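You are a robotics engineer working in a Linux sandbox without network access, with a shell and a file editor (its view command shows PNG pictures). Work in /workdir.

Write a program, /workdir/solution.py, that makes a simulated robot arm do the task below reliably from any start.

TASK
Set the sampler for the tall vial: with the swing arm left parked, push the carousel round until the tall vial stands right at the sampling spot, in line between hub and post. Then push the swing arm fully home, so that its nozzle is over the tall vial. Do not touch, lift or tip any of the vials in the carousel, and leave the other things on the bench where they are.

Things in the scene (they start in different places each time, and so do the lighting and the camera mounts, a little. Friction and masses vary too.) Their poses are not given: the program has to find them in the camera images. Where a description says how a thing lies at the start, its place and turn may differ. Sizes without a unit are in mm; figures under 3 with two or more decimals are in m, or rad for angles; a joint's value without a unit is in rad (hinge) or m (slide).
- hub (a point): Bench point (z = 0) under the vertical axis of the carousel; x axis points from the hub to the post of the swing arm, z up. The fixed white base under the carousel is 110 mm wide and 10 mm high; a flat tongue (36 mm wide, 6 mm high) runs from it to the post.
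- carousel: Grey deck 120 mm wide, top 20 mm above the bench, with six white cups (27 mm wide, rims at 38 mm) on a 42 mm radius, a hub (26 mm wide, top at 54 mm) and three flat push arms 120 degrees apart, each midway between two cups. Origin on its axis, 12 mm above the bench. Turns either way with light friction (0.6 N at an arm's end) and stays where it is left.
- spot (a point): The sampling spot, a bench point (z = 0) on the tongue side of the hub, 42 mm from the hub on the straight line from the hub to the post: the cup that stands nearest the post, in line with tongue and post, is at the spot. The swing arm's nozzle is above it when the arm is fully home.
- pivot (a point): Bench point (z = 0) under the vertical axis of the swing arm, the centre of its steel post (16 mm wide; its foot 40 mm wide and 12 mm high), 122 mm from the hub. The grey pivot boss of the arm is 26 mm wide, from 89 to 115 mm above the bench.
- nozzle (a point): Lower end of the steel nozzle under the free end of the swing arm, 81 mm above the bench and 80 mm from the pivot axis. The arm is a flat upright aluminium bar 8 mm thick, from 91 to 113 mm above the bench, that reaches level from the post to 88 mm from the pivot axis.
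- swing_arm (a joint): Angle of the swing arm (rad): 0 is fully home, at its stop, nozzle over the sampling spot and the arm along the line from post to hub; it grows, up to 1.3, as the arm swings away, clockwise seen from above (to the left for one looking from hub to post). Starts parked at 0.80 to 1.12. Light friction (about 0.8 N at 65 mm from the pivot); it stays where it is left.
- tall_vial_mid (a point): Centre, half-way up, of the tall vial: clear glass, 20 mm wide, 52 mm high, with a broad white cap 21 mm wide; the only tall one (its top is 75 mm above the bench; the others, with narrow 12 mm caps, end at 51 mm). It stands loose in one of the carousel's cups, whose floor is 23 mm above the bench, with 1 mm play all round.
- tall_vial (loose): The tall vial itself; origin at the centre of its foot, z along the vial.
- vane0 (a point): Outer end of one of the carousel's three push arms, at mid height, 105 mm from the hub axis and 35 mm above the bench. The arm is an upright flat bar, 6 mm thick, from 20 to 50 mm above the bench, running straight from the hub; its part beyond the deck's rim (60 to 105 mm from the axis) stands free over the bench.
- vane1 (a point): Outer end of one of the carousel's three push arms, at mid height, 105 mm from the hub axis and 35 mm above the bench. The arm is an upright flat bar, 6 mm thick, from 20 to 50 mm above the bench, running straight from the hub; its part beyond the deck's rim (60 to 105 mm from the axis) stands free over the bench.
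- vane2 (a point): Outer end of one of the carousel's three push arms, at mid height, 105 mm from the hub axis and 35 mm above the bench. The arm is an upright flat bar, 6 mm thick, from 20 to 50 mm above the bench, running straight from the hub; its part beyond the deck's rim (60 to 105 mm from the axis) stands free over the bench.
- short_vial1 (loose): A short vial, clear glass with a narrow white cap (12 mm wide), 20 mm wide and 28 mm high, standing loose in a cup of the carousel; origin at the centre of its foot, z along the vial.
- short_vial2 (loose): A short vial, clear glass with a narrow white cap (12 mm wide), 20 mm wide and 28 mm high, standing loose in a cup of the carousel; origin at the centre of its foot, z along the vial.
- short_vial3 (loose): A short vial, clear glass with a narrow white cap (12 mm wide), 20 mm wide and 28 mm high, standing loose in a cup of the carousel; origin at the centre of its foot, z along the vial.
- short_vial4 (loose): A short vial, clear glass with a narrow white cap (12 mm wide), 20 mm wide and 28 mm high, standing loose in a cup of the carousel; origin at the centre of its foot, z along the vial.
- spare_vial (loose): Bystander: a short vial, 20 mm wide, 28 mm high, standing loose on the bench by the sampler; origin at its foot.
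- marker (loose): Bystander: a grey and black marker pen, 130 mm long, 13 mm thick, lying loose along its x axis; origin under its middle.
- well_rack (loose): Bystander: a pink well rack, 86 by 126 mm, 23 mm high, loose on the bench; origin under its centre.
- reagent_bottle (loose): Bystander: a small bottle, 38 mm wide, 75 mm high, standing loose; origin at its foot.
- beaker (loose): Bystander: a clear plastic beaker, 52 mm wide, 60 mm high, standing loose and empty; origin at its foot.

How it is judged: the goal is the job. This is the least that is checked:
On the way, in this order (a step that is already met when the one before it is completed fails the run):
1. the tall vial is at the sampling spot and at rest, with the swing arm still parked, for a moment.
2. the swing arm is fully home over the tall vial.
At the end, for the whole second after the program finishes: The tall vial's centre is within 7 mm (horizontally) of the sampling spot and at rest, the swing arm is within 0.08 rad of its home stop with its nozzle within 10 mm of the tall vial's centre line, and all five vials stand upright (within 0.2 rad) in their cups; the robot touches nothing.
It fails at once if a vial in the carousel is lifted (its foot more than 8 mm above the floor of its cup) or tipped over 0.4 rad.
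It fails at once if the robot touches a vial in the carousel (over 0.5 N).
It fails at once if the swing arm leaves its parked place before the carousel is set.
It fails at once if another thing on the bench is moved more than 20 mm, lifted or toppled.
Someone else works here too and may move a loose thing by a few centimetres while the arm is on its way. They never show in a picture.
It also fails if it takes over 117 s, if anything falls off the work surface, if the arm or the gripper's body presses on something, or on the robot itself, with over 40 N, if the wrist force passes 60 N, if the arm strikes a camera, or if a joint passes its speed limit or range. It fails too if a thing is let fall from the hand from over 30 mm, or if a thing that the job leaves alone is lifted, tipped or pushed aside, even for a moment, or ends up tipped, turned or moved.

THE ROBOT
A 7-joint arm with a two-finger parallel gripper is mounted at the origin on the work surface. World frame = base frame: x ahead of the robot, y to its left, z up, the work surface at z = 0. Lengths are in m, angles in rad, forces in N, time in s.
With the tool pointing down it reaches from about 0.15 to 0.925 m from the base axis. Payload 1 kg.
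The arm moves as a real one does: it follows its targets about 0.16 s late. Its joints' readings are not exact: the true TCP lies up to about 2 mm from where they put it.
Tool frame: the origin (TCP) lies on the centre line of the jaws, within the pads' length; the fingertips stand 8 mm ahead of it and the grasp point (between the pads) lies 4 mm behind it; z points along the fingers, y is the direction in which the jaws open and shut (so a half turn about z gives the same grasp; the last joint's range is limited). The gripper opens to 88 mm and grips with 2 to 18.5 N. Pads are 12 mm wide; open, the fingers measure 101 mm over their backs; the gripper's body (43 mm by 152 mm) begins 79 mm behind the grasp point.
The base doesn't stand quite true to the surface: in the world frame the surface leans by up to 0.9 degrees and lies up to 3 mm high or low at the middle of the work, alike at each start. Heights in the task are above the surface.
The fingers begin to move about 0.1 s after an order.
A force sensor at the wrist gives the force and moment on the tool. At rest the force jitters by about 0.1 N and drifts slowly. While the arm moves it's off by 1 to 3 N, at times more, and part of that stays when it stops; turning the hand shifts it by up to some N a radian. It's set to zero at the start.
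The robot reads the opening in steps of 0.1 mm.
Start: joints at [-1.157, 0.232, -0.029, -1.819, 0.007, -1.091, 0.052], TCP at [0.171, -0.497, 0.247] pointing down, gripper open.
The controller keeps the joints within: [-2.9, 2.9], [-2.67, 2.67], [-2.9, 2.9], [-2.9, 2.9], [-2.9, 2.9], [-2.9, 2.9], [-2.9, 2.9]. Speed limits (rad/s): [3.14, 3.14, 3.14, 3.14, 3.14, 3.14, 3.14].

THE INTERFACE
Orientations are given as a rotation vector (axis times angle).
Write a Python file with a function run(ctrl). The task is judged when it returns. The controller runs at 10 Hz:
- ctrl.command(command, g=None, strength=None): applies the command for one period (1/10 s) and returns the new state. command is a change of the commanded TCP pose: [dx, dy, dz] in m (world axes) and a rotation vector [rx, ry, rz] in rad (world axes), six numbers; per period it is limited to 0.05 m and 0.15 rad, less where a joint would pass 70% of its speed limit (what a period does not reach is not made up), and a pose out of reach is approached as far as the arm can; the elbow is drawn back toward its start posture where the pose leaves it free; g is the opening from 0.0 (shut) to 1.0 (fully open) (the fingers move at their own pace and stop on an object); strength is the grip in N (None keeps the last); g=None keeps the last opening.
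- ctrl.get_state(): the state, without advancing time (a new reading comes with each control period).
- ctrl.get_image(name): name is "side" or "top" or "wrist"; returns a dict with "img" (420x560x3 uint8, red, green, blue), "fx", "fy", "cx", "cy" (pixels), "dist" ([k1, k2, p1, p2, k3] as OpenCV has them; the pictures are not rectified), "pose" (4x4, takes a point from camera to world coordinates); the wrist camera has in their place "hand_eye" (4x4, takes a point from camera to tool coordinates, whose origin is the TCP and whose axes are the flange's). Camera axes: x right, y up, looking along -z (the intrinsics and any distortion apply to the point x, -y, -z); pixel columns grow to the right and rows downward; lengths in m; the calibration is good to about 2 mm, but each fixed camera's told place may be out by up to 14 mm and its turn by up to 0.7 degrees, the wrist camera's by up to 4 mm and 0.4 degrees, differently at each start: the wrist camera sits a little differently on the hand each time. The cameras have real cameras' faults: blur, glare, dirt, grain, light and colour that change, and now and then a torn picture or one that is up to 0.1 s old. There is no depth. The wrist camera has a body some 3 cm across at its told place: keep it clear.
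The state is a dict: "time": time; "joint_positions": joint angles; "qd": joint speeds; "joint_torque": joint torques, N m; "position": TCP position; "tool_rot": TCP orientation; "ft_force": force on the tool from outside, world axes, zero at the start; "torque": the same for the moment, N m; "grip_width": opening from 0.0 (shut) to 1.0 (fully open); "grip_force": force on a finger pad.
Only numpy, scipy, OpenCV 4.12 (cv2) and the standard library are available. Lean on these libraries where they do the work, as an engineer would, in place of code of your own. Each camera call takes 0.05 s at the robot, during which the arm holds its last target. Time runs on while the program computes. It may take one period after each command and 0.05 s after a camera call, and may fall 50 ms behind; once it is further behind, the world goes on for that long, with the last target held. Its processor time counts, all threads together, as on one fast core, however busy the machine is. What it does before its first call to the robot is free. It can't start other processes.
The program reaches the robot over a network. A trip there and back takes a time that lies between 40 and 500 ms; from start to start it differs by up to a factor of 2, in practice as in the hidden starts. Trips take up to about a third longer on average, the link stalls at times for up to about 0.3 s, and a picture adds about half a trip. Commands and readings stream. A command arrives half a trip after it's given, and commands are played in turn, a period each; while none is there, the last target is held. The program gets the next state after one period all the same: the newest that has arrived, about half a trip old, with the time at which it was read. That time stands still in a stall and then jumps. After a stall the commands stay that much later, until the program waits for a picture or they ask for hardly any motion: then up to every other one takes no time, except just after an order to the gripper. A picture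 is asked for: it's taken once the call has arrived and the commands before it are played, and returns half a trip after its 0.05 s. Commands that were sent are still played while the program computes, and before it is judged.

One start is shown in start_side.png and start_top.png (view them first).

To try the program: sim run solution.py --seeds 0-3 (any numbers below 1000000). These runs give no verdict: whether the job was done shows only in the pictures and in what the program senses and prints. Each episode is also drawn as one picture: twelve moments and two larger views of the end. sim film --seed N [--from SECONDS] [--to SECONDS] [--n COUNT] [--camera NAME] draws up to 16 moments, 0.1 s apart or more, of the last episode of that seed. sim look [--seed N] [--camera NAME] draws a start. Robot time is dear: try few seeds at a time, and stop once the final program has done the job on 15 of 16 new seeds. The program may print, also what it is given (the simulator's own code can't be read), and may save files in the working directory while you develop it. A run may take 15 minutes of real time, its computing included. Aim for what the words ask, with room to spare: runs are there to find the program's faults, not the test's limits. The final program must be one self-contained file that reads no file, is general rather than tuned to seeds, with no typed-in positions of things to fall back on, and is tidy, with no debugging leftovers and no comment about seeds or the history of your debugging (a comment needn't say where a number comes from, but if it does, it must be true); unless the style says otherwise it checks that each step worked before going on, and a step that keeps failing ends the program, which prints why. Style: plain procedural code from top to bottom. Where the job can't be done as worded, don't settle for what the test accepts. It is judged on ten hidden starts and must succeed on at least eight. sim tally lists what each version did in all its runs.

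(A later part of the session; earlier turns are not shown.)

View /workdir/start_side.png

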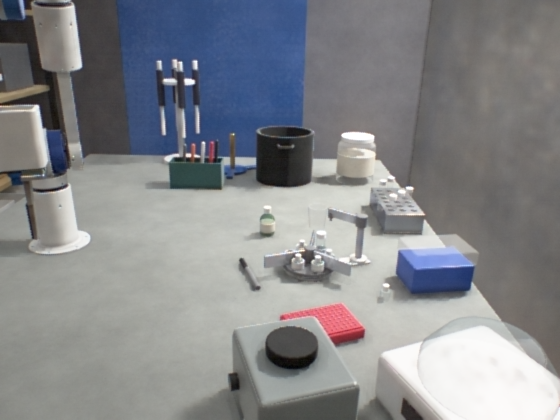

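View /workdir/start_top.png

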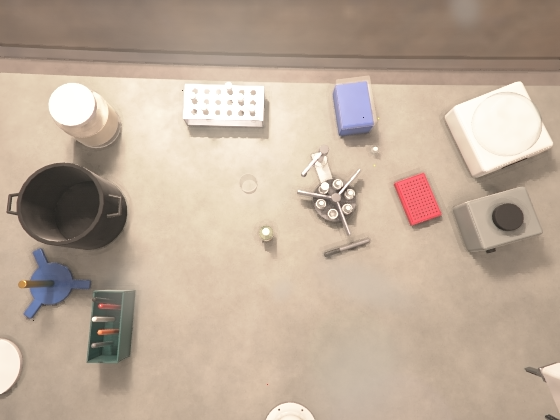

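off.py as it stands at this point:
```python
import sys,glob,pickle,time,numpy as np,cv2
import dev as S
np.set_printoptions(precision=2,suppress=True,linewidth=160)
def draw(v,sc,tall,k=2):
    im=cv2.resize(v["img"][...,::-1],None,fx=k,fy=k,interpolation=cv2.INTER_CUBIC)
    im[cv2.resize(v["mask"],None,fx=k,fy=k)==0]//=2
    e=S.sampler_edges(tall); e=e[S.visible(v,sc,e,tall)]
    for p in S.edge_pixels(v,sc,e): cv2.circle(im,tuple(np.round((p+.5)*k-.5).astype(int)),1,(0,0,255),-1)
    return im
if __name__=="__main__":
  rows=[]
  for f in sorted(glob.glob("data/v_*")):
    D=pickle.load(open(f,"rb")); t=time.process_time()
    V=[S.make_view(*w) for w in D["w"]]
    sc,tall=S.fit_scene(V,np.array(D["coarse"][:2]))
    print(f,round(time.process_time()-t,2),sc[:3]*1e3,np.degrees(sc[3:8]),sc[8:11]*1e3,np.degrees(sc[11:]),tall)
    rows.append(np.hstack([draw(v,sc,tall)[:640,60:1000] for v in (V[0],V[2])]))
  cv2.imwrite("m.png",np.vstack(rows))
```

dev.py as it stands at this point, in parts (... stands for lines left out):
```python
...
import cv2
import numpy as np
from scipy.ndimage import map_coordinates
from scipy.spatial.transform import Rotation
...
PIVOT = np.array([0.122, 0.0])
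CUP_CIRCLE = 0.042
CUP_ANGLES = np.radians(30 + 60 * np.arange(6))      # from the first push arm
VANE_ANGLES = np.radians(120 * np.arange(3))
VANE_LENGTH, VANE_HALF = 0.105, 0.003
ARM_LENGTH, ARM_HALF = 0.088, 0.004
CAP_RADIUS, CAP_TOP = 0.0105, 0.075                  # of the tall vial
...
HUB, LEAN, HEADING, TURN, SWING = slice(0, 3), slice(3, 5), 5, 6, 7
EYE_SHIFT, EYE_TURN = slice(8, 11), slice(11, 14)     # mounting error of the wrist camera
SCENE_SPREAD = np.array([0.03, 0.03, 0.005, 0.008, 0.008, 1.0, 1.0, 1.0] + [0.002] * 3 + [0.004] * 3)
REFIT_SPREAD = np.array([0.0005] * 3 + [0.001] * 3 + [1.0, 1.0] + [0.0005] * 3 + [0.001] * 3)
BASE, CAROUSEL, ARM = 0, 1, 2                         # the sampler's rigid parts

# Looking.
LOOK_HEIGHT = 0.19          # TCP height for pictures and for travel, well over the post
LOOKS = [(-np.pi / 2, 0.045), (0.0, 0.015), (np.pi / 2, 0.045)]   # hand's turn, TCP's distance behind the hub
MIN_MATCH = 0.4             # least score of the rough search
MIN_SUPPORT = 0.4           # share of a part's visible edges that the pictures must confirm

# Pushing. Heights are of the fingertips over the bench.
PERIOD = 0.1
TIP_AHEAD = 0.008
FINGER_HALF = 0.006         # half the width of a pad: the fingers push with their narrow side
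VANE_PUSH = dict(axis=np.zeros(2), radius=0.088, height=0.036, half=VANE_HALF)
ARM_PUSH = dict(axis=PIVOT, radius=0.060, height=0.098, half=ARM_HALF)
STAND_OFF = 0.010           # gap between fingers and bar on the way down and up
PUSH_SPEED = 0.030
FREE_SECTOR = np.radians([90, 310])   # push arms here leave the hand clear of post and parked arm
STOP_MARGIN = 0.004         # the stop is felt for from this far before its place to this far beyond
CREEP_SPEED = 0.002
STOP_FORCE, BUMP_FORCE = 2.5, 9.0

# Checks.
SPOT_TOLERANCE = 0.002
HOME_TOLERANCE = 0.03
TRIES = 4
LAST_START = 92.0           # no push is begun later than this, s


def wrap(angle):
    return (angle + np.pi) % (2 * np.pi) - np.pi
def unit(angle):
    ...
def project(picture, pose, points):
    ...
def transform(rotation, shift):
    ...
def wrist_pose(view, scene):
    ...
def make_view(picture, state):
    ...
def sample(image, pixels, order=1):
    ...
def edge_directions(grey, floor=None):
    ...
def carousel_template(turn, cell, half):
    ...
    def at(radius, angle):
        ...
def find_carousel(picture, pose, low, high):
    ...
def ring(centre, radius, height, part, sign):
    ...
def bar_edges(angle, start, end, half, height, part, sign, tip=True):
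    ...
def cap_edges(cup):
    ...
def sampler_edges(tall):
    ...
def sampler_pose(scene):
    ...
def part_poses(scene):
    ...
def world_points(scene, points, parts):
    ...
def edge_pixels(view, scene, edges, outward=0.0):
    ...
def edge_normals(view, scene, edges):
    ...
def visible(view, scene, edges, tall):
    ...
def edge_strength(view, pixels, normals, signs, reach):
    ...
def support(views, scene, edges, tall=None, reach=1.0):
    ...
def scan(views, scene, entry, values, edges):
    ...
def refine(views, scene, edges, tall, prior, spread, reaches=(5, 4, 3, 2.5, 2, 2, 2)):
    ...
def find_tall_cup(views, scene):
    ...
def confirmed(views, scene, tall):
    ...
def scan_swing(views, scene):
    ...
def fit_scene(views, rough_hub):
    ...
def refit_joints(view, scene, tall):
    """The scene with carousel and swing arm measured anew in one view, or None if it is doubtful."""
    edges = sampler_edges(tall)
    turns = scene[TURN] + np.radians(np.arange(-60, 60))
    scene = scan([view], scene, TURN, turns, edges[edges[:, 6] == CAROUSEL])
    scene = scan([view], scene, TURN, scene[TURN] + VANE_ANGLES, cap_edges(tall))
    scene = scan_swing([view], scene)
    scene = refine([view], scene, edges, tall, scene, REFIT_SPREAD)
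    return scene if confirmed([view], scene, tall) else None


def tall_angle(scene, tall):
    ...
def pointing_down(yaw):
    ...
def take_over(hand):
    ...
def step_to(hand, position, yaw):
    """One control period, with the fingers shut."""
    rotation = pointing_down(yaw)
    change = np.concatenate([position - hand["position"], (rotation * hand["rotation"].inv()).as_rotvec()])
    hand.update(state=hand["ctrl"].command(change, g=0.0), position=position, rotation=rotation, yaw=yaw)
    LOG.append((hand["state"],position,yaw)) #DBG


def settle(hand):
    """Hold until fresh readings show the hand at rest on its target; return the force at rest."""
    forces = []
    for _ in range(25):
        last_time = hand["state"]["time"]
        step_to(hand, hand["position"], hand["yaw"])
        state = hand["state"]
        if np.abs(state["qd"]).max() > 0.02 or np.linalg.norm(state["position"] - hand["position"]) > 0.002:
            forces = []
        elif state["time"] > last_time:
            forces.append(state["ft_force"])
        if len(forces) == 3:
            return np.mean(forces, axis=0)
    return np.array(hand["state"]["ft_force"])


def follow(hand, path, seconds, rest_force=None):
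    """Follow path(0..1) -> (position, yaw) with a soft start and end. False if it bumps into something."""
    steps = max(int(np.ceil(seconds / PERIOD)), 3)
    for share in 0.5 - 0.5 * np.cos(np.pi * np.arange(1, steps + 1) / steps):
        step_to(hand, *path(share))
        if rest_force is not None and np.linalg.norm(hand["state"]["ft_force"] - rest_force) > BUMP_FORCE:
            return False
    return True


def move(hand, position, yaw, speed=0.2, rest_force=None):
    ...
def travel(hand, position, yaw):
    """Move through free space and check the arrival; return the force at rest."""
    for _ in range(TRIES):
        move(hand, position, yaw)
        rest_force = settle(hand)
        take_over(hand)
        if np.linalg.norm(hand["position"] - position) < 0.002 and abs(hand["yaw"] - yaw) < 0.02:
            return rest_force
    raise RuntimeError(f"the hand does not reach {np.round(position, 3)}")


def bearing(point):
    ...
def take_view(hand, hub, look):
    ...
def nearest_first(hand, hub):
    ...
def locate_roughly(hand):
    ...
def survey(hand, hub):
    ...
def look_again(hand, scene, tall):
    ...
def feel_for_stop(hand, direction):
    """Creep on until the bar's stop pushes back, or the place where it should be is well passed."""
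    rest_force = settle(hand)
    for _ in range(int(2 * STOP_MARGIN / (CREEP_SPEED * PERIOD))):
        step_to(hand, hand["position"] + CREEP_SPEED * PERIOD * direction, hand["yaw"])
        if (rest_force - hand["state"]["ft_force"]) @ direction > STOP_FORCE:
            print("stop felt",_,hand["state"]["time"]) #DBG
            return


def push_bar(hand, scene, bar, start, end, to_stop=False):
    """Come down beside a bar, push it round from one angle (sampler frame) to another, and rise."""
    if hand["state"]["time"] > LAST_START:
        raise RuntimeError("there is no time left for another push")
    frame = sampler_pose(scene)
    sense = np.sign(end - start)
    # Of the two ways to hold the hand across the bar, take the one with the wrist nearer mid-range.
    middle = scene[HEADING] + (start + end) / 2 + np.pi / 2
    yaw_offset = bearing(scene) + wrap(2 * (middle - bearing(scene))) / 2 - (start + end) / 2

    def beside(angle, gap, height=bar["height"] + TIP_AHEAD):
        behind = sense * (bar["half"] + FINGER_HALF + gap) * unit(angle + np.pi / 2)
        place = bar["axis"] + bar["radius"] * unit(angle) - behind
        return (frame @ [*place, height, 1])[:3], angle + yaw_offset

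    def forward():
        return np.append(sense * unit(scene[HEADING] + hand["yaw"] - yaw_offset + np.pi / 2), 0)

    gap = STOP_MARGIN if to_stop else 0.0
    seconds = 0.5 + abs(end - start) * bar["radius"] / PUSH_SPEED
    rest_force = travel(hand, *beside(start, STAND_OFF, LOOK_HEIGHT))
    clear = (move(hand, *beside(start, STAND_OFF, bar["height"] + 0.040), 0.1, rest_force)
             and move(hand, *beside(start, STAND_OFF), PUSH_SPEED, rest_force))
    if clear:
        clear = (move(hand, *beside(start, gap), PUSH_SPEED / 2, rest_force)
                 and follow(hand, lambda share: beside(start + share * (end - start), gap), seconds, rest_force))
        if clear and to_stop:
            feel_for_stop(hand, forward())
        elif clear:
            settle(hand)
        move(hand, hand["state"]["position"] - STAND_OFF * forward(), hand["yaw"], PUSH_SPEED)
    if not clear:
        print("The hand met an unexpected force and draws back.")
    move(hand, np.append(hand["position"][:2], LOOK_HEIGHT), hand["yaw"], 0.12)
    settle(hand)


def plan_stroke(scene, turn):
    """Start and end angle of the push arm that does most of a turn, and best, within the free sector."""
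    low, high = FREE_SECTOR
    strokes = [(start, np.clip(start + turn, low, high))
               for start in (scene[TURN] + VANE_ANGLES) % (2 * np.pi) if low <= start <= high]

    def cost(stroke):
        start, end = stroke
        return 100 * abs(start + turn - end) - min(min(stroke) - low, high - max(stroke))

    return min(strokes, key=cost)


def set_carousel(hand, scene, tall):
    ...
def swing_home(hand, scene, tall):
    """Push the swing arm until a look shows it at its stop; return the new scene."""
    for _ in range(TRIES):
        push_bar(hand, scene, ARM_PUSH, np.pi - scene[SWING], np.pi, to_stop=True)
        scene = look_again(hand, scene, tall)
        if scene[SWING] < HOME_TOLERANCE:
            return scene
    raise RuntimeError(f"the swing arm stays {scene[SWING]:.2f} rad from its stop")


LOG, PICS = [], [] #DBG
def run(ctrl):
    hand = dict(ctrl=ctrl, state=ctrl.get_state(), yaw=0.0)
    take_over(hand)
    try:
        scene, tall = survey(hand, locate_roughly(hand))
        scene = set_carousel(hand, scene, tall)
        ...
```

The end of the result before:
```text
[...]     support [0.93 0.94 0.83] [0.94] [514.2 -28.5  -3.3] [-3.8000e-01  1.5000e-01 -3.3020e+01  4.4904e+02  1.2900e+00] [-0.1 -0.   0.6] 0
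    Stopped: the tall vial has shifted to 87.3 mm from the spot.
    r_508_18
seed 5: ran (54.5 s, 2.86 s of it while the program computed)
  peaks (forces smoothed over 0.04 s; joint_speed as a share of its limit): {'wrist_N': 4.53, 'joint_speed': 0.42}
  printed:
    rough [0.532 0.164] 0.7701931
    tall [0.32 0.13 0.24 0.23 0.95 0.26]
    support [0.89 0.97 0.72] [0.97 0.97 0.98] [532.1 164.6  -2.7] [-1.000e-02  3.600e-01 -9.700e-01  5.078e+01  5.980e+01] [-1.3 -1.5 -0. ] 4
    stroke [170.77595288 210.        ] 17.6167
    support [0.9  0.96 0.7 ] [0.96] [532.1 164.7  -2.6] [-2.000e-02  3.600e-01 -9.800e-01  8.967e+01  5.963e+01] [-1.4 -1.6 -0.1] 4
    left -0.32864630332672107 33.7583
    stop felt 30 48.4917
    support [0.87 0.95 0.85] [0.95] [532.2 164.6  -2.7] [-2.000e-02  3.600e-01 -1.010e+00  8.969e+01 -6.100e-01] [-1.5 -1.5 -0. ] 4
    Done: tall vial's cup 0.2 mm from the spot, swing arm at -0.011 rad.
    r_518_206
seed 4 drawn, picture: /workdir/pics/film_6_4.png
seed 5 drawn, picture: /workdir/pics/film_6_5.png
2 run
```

```bash
cd /workdir; cat > lg.py <<'E'
import pickle,sys,numpy as np
np.set_printoptions(precision=2,suppress=True,linewidth=160)
D=pickle.load(open(f"data/{sys.argv[1]}.pkl","rb"))
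for s,p,y in D["log"]:
    if float(sys.argv[2])<s["time"]<float(sys.argv[3]): print("%.2f"%s["time"],p*1e3,(s["position"]-p)*1e3,s["ft_force"],"%.3f"%np.abs(s["qd"]).max())
E
python3 lg.py r_508_18 48.5 55.5; python3 -c "
import cv2,numpy as np,pickle
cv2.imwrite('m.png',np.vstack([np.hstack([cv2.resize(w[0]['img'][:300,60:500,::-1],None,fx=2,fy=2,interpolation=cv2.INTER_CUBIC) for w in pickle.load(open(f'data/{f}.pkl','rb'))['pics'][-2:]]) for f in ('r_508_18','r_518_206')]))"; sim film --seed 4 --from 22 --to 56 --n 16
```

View /workdir/m.png

View /workdir/pics/film_6_4.png

```text
48.59 [574.06 -49.78 102.73] [-0.09 -0.27  0.15] [1.46 0.29 0.02] 0.049
48.60 [574.06 -49.78 102.73] [-0.09 -0.25  0.14] [ 1.41  0.51 -0.09] 0.049
48.60 [574.06 -49.78 102.73] [-0.09 -0.25  0.14] [ 1.41  0.51 -0.09] 0.049
48.87 [574.06 -49.78 102.73] [-0.   -0.03  0.01] [ 1.72  0.27 -0.21] 0.045
48.97 [574.06 -49.78 102.73] [ 0.01 -0.04  0.  ] [ 1.49  0.25 -0.11] 0.025
49.09 [574.06 -49.78 102.73] [ 0.01  0.04 -0.  ] [ 1.38  0.31 -0.08] 0.032
49.19 [574.06 -49.78 102.73] [ 0.02  0.   -0.  ] [ 1.15  0.3  -0.09] 0.039
49.29 [574.06 -49.78 102.73] [ 0.02 -0.03  0.  ] [1.52 0.45 0.16] 0.039
49.38 [574.06 -49.78 102.73] [ 0.02 -0.01 -0.  ] [ 1.69  0.36 -0.02] 0.038
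49.48 [574.06 -49.78 102.73] [ 0.02 -0.   -0.  ] [ 1.5  -0.08 -0.31] 0.036
49.58 [574.06 -49.78 102.73] [ 0.03  0.   -0.  ] [ 1.65  0.31 -0.01] 0.035
49.67 [574.06 -49.78 102.73] [ 0.03  0.01 -0.  ] [ 1.48  0.28 -0.31] 0.034
49.77 [574.06 -49.78 102.73] [0.04 0.   0.  ] [ 1.5   0.3  -0.01] 0.033
49.87 [574.06 -49.78 102.73] [ 0.04  0.   -0.  ] [1.5  0.19 0.1 ] 0.031
49.96 [574.06 -49.78 102.73] [0.05 0.   0.  ] [ 1.44  0.2  -0.02] 0.030
50.09 [573.95 -49.94 102.73] [ 0.11  0.17 -0.  ] [1.57 0.18 0.16] 0.029
50.19 [573.84 -50.11 102.73] [ 0.23  0.33 -0.  ] [ 1.36  0.41 -0.11] 0.028
50.27 [573.73 -50.28 102.73] [ 0.34  0.5  -0.  ] [ 1.67  0.26 -0.1 ] 0.027
50.34 [573.62 -50.45 102.73] [ 0.46  0.67 -0.  ] [ 1.32  0.27 -0.23] 0.026
50.49 [573.52 -50.61 102.73] [ 0.53  0.84 -0.  ] [1.57 0.24 0.12] 0.025
50.56 [573.41 -50.78 102.73] [ 0.62  0.98 -0.  ] [ 1.45  0.16 -0.07] 0.025
50.69 [573.3  -50.95 102.73] [ 0.6   0.98 -0.  ] [ 1.42 -0.01 -0.13] 0.023
50.77 [573.19 -51.12 102.73] [ 0.61  1.02 -0.  ] [ 1.56  0.18 -0.31] 0.022
50.87 [573.08 -51.29 102.73] [ 0.59  1.02 -0.  ] [ 1.49  0.49 -0.14] 0.022
50.97 [572.97 -51.45 102.73] [0.6  1.06 0.01] [ 1.7   0.18 -0.48] 0.020
51.08 [572.86 -51.62 102.73] [0.7  1.22 0.03] [ 2.02  0.41 -0.35] 0.018
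51.16 [572.75 -51.79 102.73] [0.8  1.38 0.03] [ 2.17  0.7  -0.52] 0.019
51.27 [572.64 -51.96 102.73] [0.81 1.41 0.03] [ 2.41  0.98 -0.45] 0.019
51.37 [572.53 -52.12 102.73] [0.75 1.36 0.02] [ 2.06  0.99 -0.36] 0.019
51.48 [572.43 -52.29 102.73] [0.66 1.28 0.02] [ 1.8   1.11 -0.34] 0.018
51.58 [572.32 -52.46 102.73] [0.63 1.27 0.01] [ 1.7   1.08 -0.13] 0.017
51.66 [572.21 -52.63 102.73] [0.62 1.28 0.  ] [ 1.56  1.31 -0.  ] 0.016
51.74 [572.1  -52.79 102.73] [0.61 1.3  0.  ] [ 1.56  1.15 -0.38] 0.016
51.89 [571.99 -52.96 102.73] [ 0.48  1.16 -0.  ] [1.38 1.25 0.3 ] 0.016
51.99 [571.88 -53.13 102.73] [ 0.46  1.14 -0.01] [1.16 1.38 0.22] 0.014
52.06 [571.77 -53.3  102.73] [ 0.53  1.18 -0.03] [1.5  1.35 0.61] 0.014
52.17 [571.66 -53.47 102.73] [ 0.53  1.11 -0.05] [1.32 1.14 0.1 ] 0.014
52.29 [571.55 -53.63 102.73] [ 0.52  1.03 -0.06] [1.56 1.19 0.3 ] 0.013
52.38 [571.44 -53.8  102.73] [ 0.54  1.03 -0.07] [ 1.4   1.26 -0.06] 0.013
52.48 [571.34 -53.97 102.73] [ 0.56  1.03 -0.06] [ 1.18  1.42 -0.02] 0.012
52.58 [571.23 -54.14 102.73] [ 0.58  1.04 -0.06] [1.23 1.42 0.02] 0.011
52.67 [571.12 -54.3  102.73] [ 0.61  1.05 -0.06] [ 1.28  1.41 -0.13] 0.011
52.77 [571.01 -54.47 102.73] [ 0.64  1.03 -0.05] [ 1.19  1.18 -0.09] 0.011
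52.89 [570.9  -54.64 102.73] [ 0.66  0.97 -0.03] [ 1.57  1.07 -0.24] 0.011
52.99 [570.79 -54.81 102.73] [ 0.7   0.95 -0.  ] [ 1.4   1.28 -0.44] 0.010
53.08 [570.68 -54.97 102.73] [0.77 1.05 0.01] [ 1.42  1.37 -0.48] 0.008
53.19 [570.57 -55.14 102.73] [0.88 1.21 0.02] [ 1.26  1.43 -0.58] 0.008
53.28 [570.46 -55.31 102.73] [0.99 1.37 0.03] [ 1.64  1.8  -0.83] 0.008
53.39 [570.35 -55.48 102.73] [1.09 1.53 0.04] [ 2.31  1.93 -1.29] 0.007
53.48 [570.25 -55.65 102.73] [1.19 1.69 0.05] [ 2.49  2.19 -1.54] 0.007
53.54 [570.14 -55.81 102.73] [1.29 1.85 0.06] [ 2.56  2.26 -1.85] 0.007
53.61 [570.03 -55.98 102.73] [1.39 2.01 0.07] [ 3.12  2.86 -1.69] 0.007
53.79 [570.68 -54.99 102.74] [0.73 1.   0.08] [ 3.88  3.13 -2.68] 0.007
53.88 [572.39 -52.39 102.75] [-0.99 -1.61  0.07] [ 4.22  4.12 -3.24] 0.007
53.98 [574.51 -49.17 102.77] [-3.12 -4.84  0.06] [ 4.37  4.41 -3.68] 0.006
54.09 [576.22 -46.58 102.79] [-4.83 -7.45  0.05] [ 4.51  4.53 -3.73] 0.006
54.18 [576.87 -45.58 102.8 ] [-5.48 -8.44  0.05] [ 4.84  4.69 -4.27] 0.005
54.29 [576.87 -45.58 106.11] [-5.49 -8.43 -3.31] [ 4.9   4.13 -2.59] 0.013
54.33 [576.87 -45.58 115.57] [ -5.49  -8.42 -12.78] [ 4.1   3.38 -1.86] 0.023
54.48 [576.87 -45.58 129.71] [ -5.42  -8.35 -27.01] [ 1.2   0.26 -0.06] 0.049
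54.59 [576.87 -45.58 146.4 ] [ -3.66  -6.63 -43.67] [ 1.43 -0.19 -0.31] 0.046
54.68 [576.87 -45.58 163.08] [ -1.97  -4.63 -60.22] [ 0.98  0.7  -0.15] 0.033
54.79 [576.87 -45.58 177.23] [ -1.24  -3.07 -73.6 ] [ 1.06  0.41 -0.26] 0.063
54.88 [576.87 -45.58 186.68] [ -1.34  -2.03 -80.25] [0.51 0.28 0.27] 0.134
54.96 [576.87 -45.58 190.  ] [ -1.06  -1.23 -76.24] [ 0.47 -0.06 -0.7 ] 0.214
55.08 [576.87 -45.58 190.  ] [ -0.25  -0.63 -58.84] [1.45 0.55 0.28] 0.302
55.17 [576.87 -45.58 190.  ] [  0.16  -0.42 -45.26] [ 2.48  0.14 -0.83] 0.325
55.28 [576.87 -45.58 190.  ] [  0.48  -0.23 -26.65] [ 1.   -0.2   0.12] 0.296
55.38 [576.87 -45.58 190.  ] [  0.61  -0.08 -13.42] [0.69 0.47 1.15] 0.225
55.47 [576.87 -45.58 190.  ] [ 0.62  0.04 -5.96] [ 0.17 -0.07 -0.02] 0.141
picture: /workdir/pics/part_0_4.png
```

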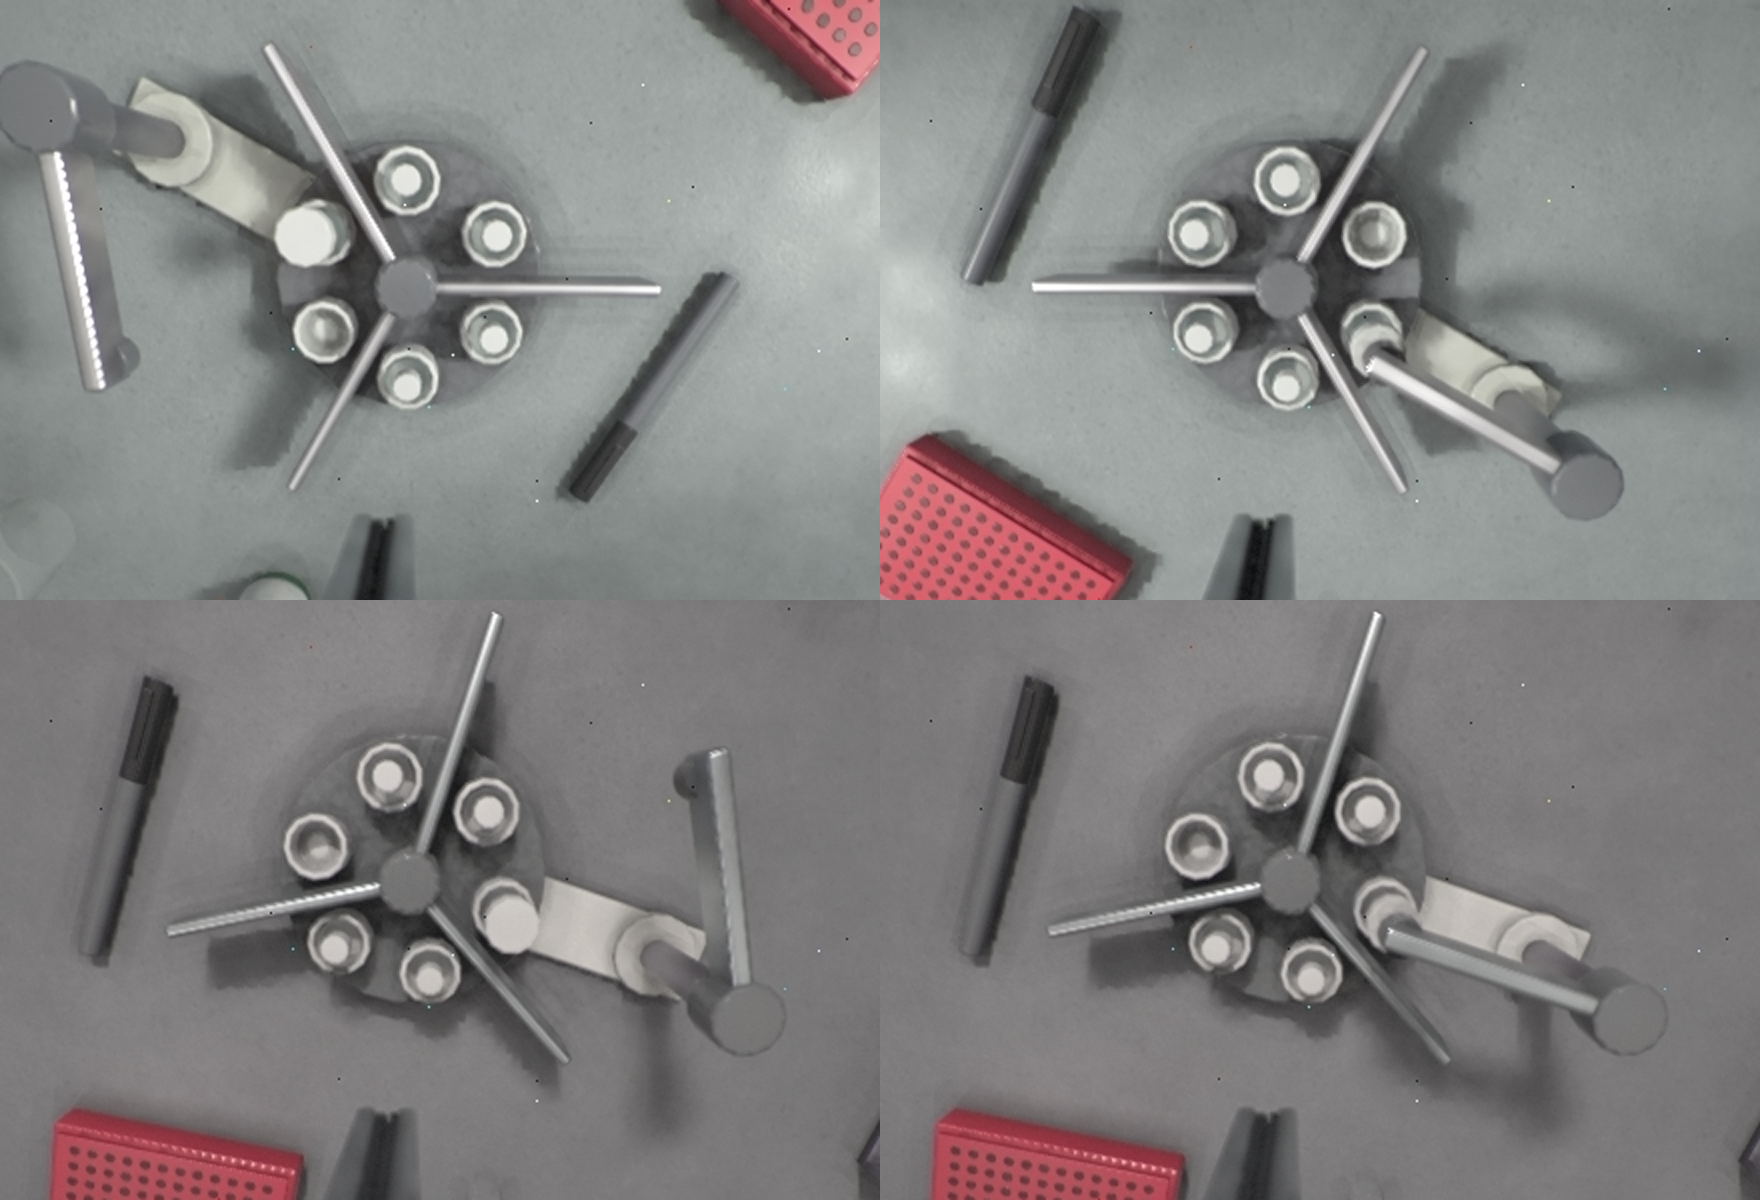

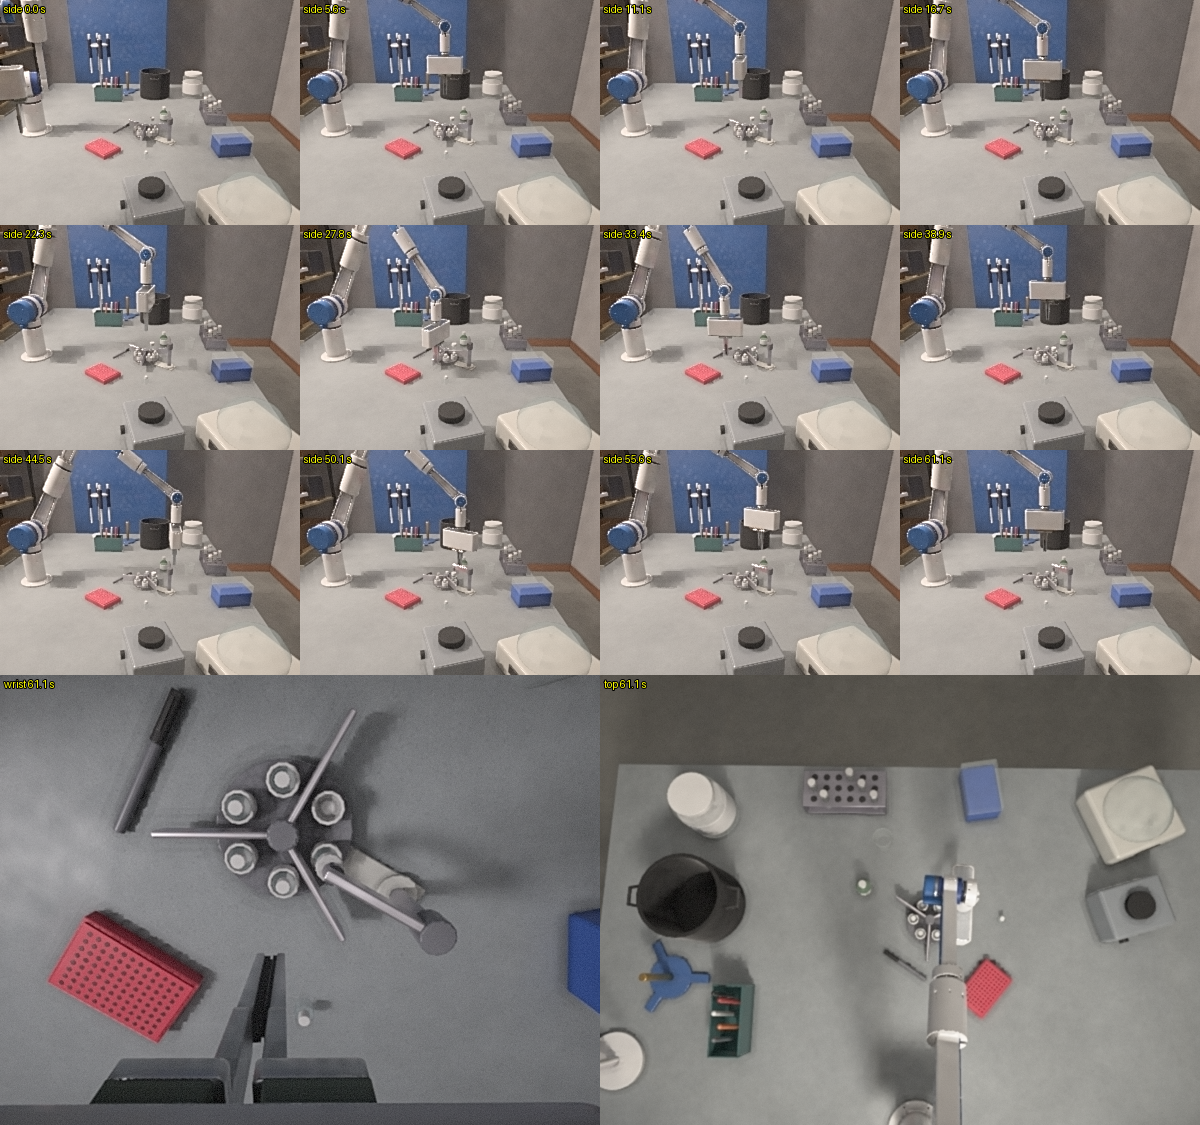

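```bash
cd /workdir; python3 - <<'E'
s=open("dev.py").read()
def rep(a,b):
    global s
    assert s.count(a)==1,a
    s=s.replace(a,b)
rep('''    scene = scan([view], scene, TURN, scene[TURN] + VANE_ANGLES, cap_edges(tall))
    scene = scan_swing([view], scene)
''','''    scene = scan_swing([view], scene)
    if scene[SWING] > CAP_IN_SIGHT:     # only the tall cap tells the carousel's three like positions apart
        scene = scan([view], scene, TURN, scene[TURN] + VANE_ANGLES, cap_edges(tall))
''')
rep("MIN_MATCH = 0.4 ","CAP_IN_SIGHT = 0.6          # swung further than this, the arm cannot hide the tall vial's cap\nMIN_MATCH = 0.4 ")
rep('''        last_time = hand["state"]["time"]
        step_to(hand, hand["position"], hand["yaw"])
        state = hand["state"]
        if np.abs(state["qd"]).max() > 0.02 or np.linalg.norm(state["position"] - hand["position"]) > 0.002:
            forces = []
        elif state["time"] > last_time:
''','''        last = hand["state"]
        step_to(hand, hand["position"], hand["yaw"])
        state = hand["state"]
        turn_left = (Rotation.from_rotvec(state["tool_rot"]) * hand["rotation"].inv()).magnitude()
        if (turn_left > 0.008 or np.linalg.norm(state["position"] - hand["position"]) > 0.002
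                or np.linalg.norm(state["position"] - last["position"]) > 0.0004):
            forces = []
        elif state["time"] > last["time"]:
''')
rep('''STOP_MARGIN = 0.004         # the stop is felt for from this far before its place to this far beyond
CREEP_SPEED = 0.002
STOP_FORCE, BUMP_FORCE = 2.5, 9.0''','''LONGEST_STROKE = np.radians(110)      # keeps the last joint within its range
STOP_BEFORE, STOP_BEYOND = 0.003, 0.008   # the stop is felt for over this stretch round its expected place
CREEP_SPEED = 0.002
STOP_FORCE, BUMP_FORCE = 3.0, 9.0''')
rep("HOME_TOLERANCE = 0.03","HOME_TOLERANCE = 0.045")
rep('''    """Creep on until the bar's stop pushes back, or the place where it should be is well passed."""''','''    """Creep on until the bar's stop pushes back. False if it is not where it should be."""''')
rep("int(2 * STOP_MARGIN / (","int((STOP_BEFORE + STOP_BEYOND) / (")
rep('''#DBG
            return
''','''#DBG
            return True
    return False
''')
rep('''    """Come down beside a bar, push it round from one angle (sampler frame) to another, and rise."""''','''    """Come down beside a bar, push it round from one angle (sampler frame) to another, and rise.

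    Returns whether the push felt right: no bump on the way and, if asked for, the stop at its end.
    """''')
rep("gap = STOP_MARGIN if","gap = STOP_BEFORE if")
rep('''    clear = (move(hand, *beside(start, STAND_OFF, bar["height"] + 0.040), 0.1, rest_force)
             and move(hand, *beside(start, STAND_OFF), PUSH_SPEED, rest_force))
    if clear:
        clear = (move(hand, *beside(start, gap), PUSH_SPEED / 2, rest_force)
                 and follow(hand, lambda share: beside(start + share * (end - start), gap), seconds, rest_force))
        if clear and to_stop:
            feel_for_stop(hand, forward())
        elif clear:
            settle(hand)
''','''    good = (move(hand, *beside(start, STAND_OFF, bar["height"] + 0.040), 0.1, rest_force)
            and move(hand, *beside(start, STAND_OFF), PUSH_SPEED, rest_force)
            and np.linalg.norm(settle(hand) - rest_force) < BUMP_FORCE)
    if good:
        good = (move(hand, *beside(start, gap), PUSH_SPEED / 2, rest_force)
                and follow(hand, lambda share: beside(start + share * (end - start), gap), seconds, rest_force))
        if good and to_stop:
            good = feel_for_stop(hand, forward())
        elif good:
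            settle(hand)
''')
rep('''    if not clear:
        print("The hand met an unexpected force and draws back.")
''','''    if not good:
        print("The push did not feel as it should; drawing back to look.")
''')
rep('''0.12)
    settle(hand)
''','''0.12)
    return good
''')
rep('''    low, high = FREE_SECTOR
''','''    low, high = FREE_SECTOR
    turn = np.clip(turn, -LONGEST_STROKE, LONGEST_STROKE)
''')
rep('''until a look shows it at its stop;''','''until its stop is felt and a look shows it there;''')
rep('''        push_bar(hand, scene, ARM_PUSH, np.pi - scene[SWING], np.pi, to_stop=True)''','''        felt = push_bar(hand, scene, ARM_PUSH, np.pi - max(scene[SWING], 0.01), np.pi, to_stop=True)''')
rep("if scene[SWING] < HOME_TOLERANCE","if felt and scene[SWING] < HOME_TOLERANCE")
rep('''f"the swing arm stays {scene[SWING]:.2f} rad from its stop"''','''f"the swing arm does not seat at its stop (it is seen at {scene[SWING]:.2f} rad)"''')
rep("LOG, PICS = [], [] #DBG","LOG, PICS = [], []; np.set_printoptions(suppress=True,linewidth=200) #DBG")
open("dev.py","w").write(s)
E
cat > off2.py <<'E'
import sys,pickle,numpy as np,cv2,dev as S
from off import draw
rows=[]
for f in sys.argv[1:]:
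    P=pickle.load(open(f"data/{f}.pkl","rb"))["pics"]; V=[S.make_view(*p) for p in P]
    sc,tall=S.fit_scene(V[:3],V[1]["tool"][:2,3])
    for v in V[3:]: sc=S.refit_joints(v,sc,tall)
    c=S.project(v,S.wrist_pose(v,sc),(S.sampler_pose(sc)@[.07,0,.09,1])[:3]).astype(int)
    im=np.pad(draw(v,sc,tall,4),((400,400),(400,400),(0,0)))
    rows.append(im[c[1]*4+100:c[1]*4+700,c[0]*4:c[0]*4+800])
cv2.imwrite("m.png",np.hstack(rows))
E
python3 off2.py r_508_18 r_518_206
```

View /workdir/m.png

```text
tall [0.98 0.14 0.29 0.33 0.24 0.27]
support [0.92 0.97 0.83] [0.97 0.97 0.98] [514.1 -28.5  -3.2] [ -0.37   0.15 -33.02  53.58  57.71] [-0.1 -0.1  0.5] 0
support [0.91 0.95 0.82] [0.95] [514.2 -28.4  -3.3] [ -0.37   0.15 -33.02 329.26  57.57] [-0.1 -0.   0.6] 0
support [0.93 0.96 0.83] [0.96] [514.2 -28.4  -3.2] [ -0.38   0.15 -33.02 329.08   1.31] [-0.1  0.   0.5] 0
tall [0.33 0.13 0.24 0.22 0.95 0.26]
support [0.89 0.97 0.71] [0.97 0.97 0.98] [532.1 164.5  -2.6] [-0.04  0.4  -0.96 50.77 59.78] [-1.3 -1.6 -0. ] 4
support [0.9  0.96 0.7 ] [0.96] [532.1 164.6  -2.6] [-0.04  0.4  -0.97 89.65 59.59] [-1.4 -1.7 -0.1] 4
support [0.87 0.95 0.85] [0.95] [532.2 164.6  -2.6] [-0.04  0.4  -0.99 89.67 -0.66] [-1.4 -1.6 -0. ] 4
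```

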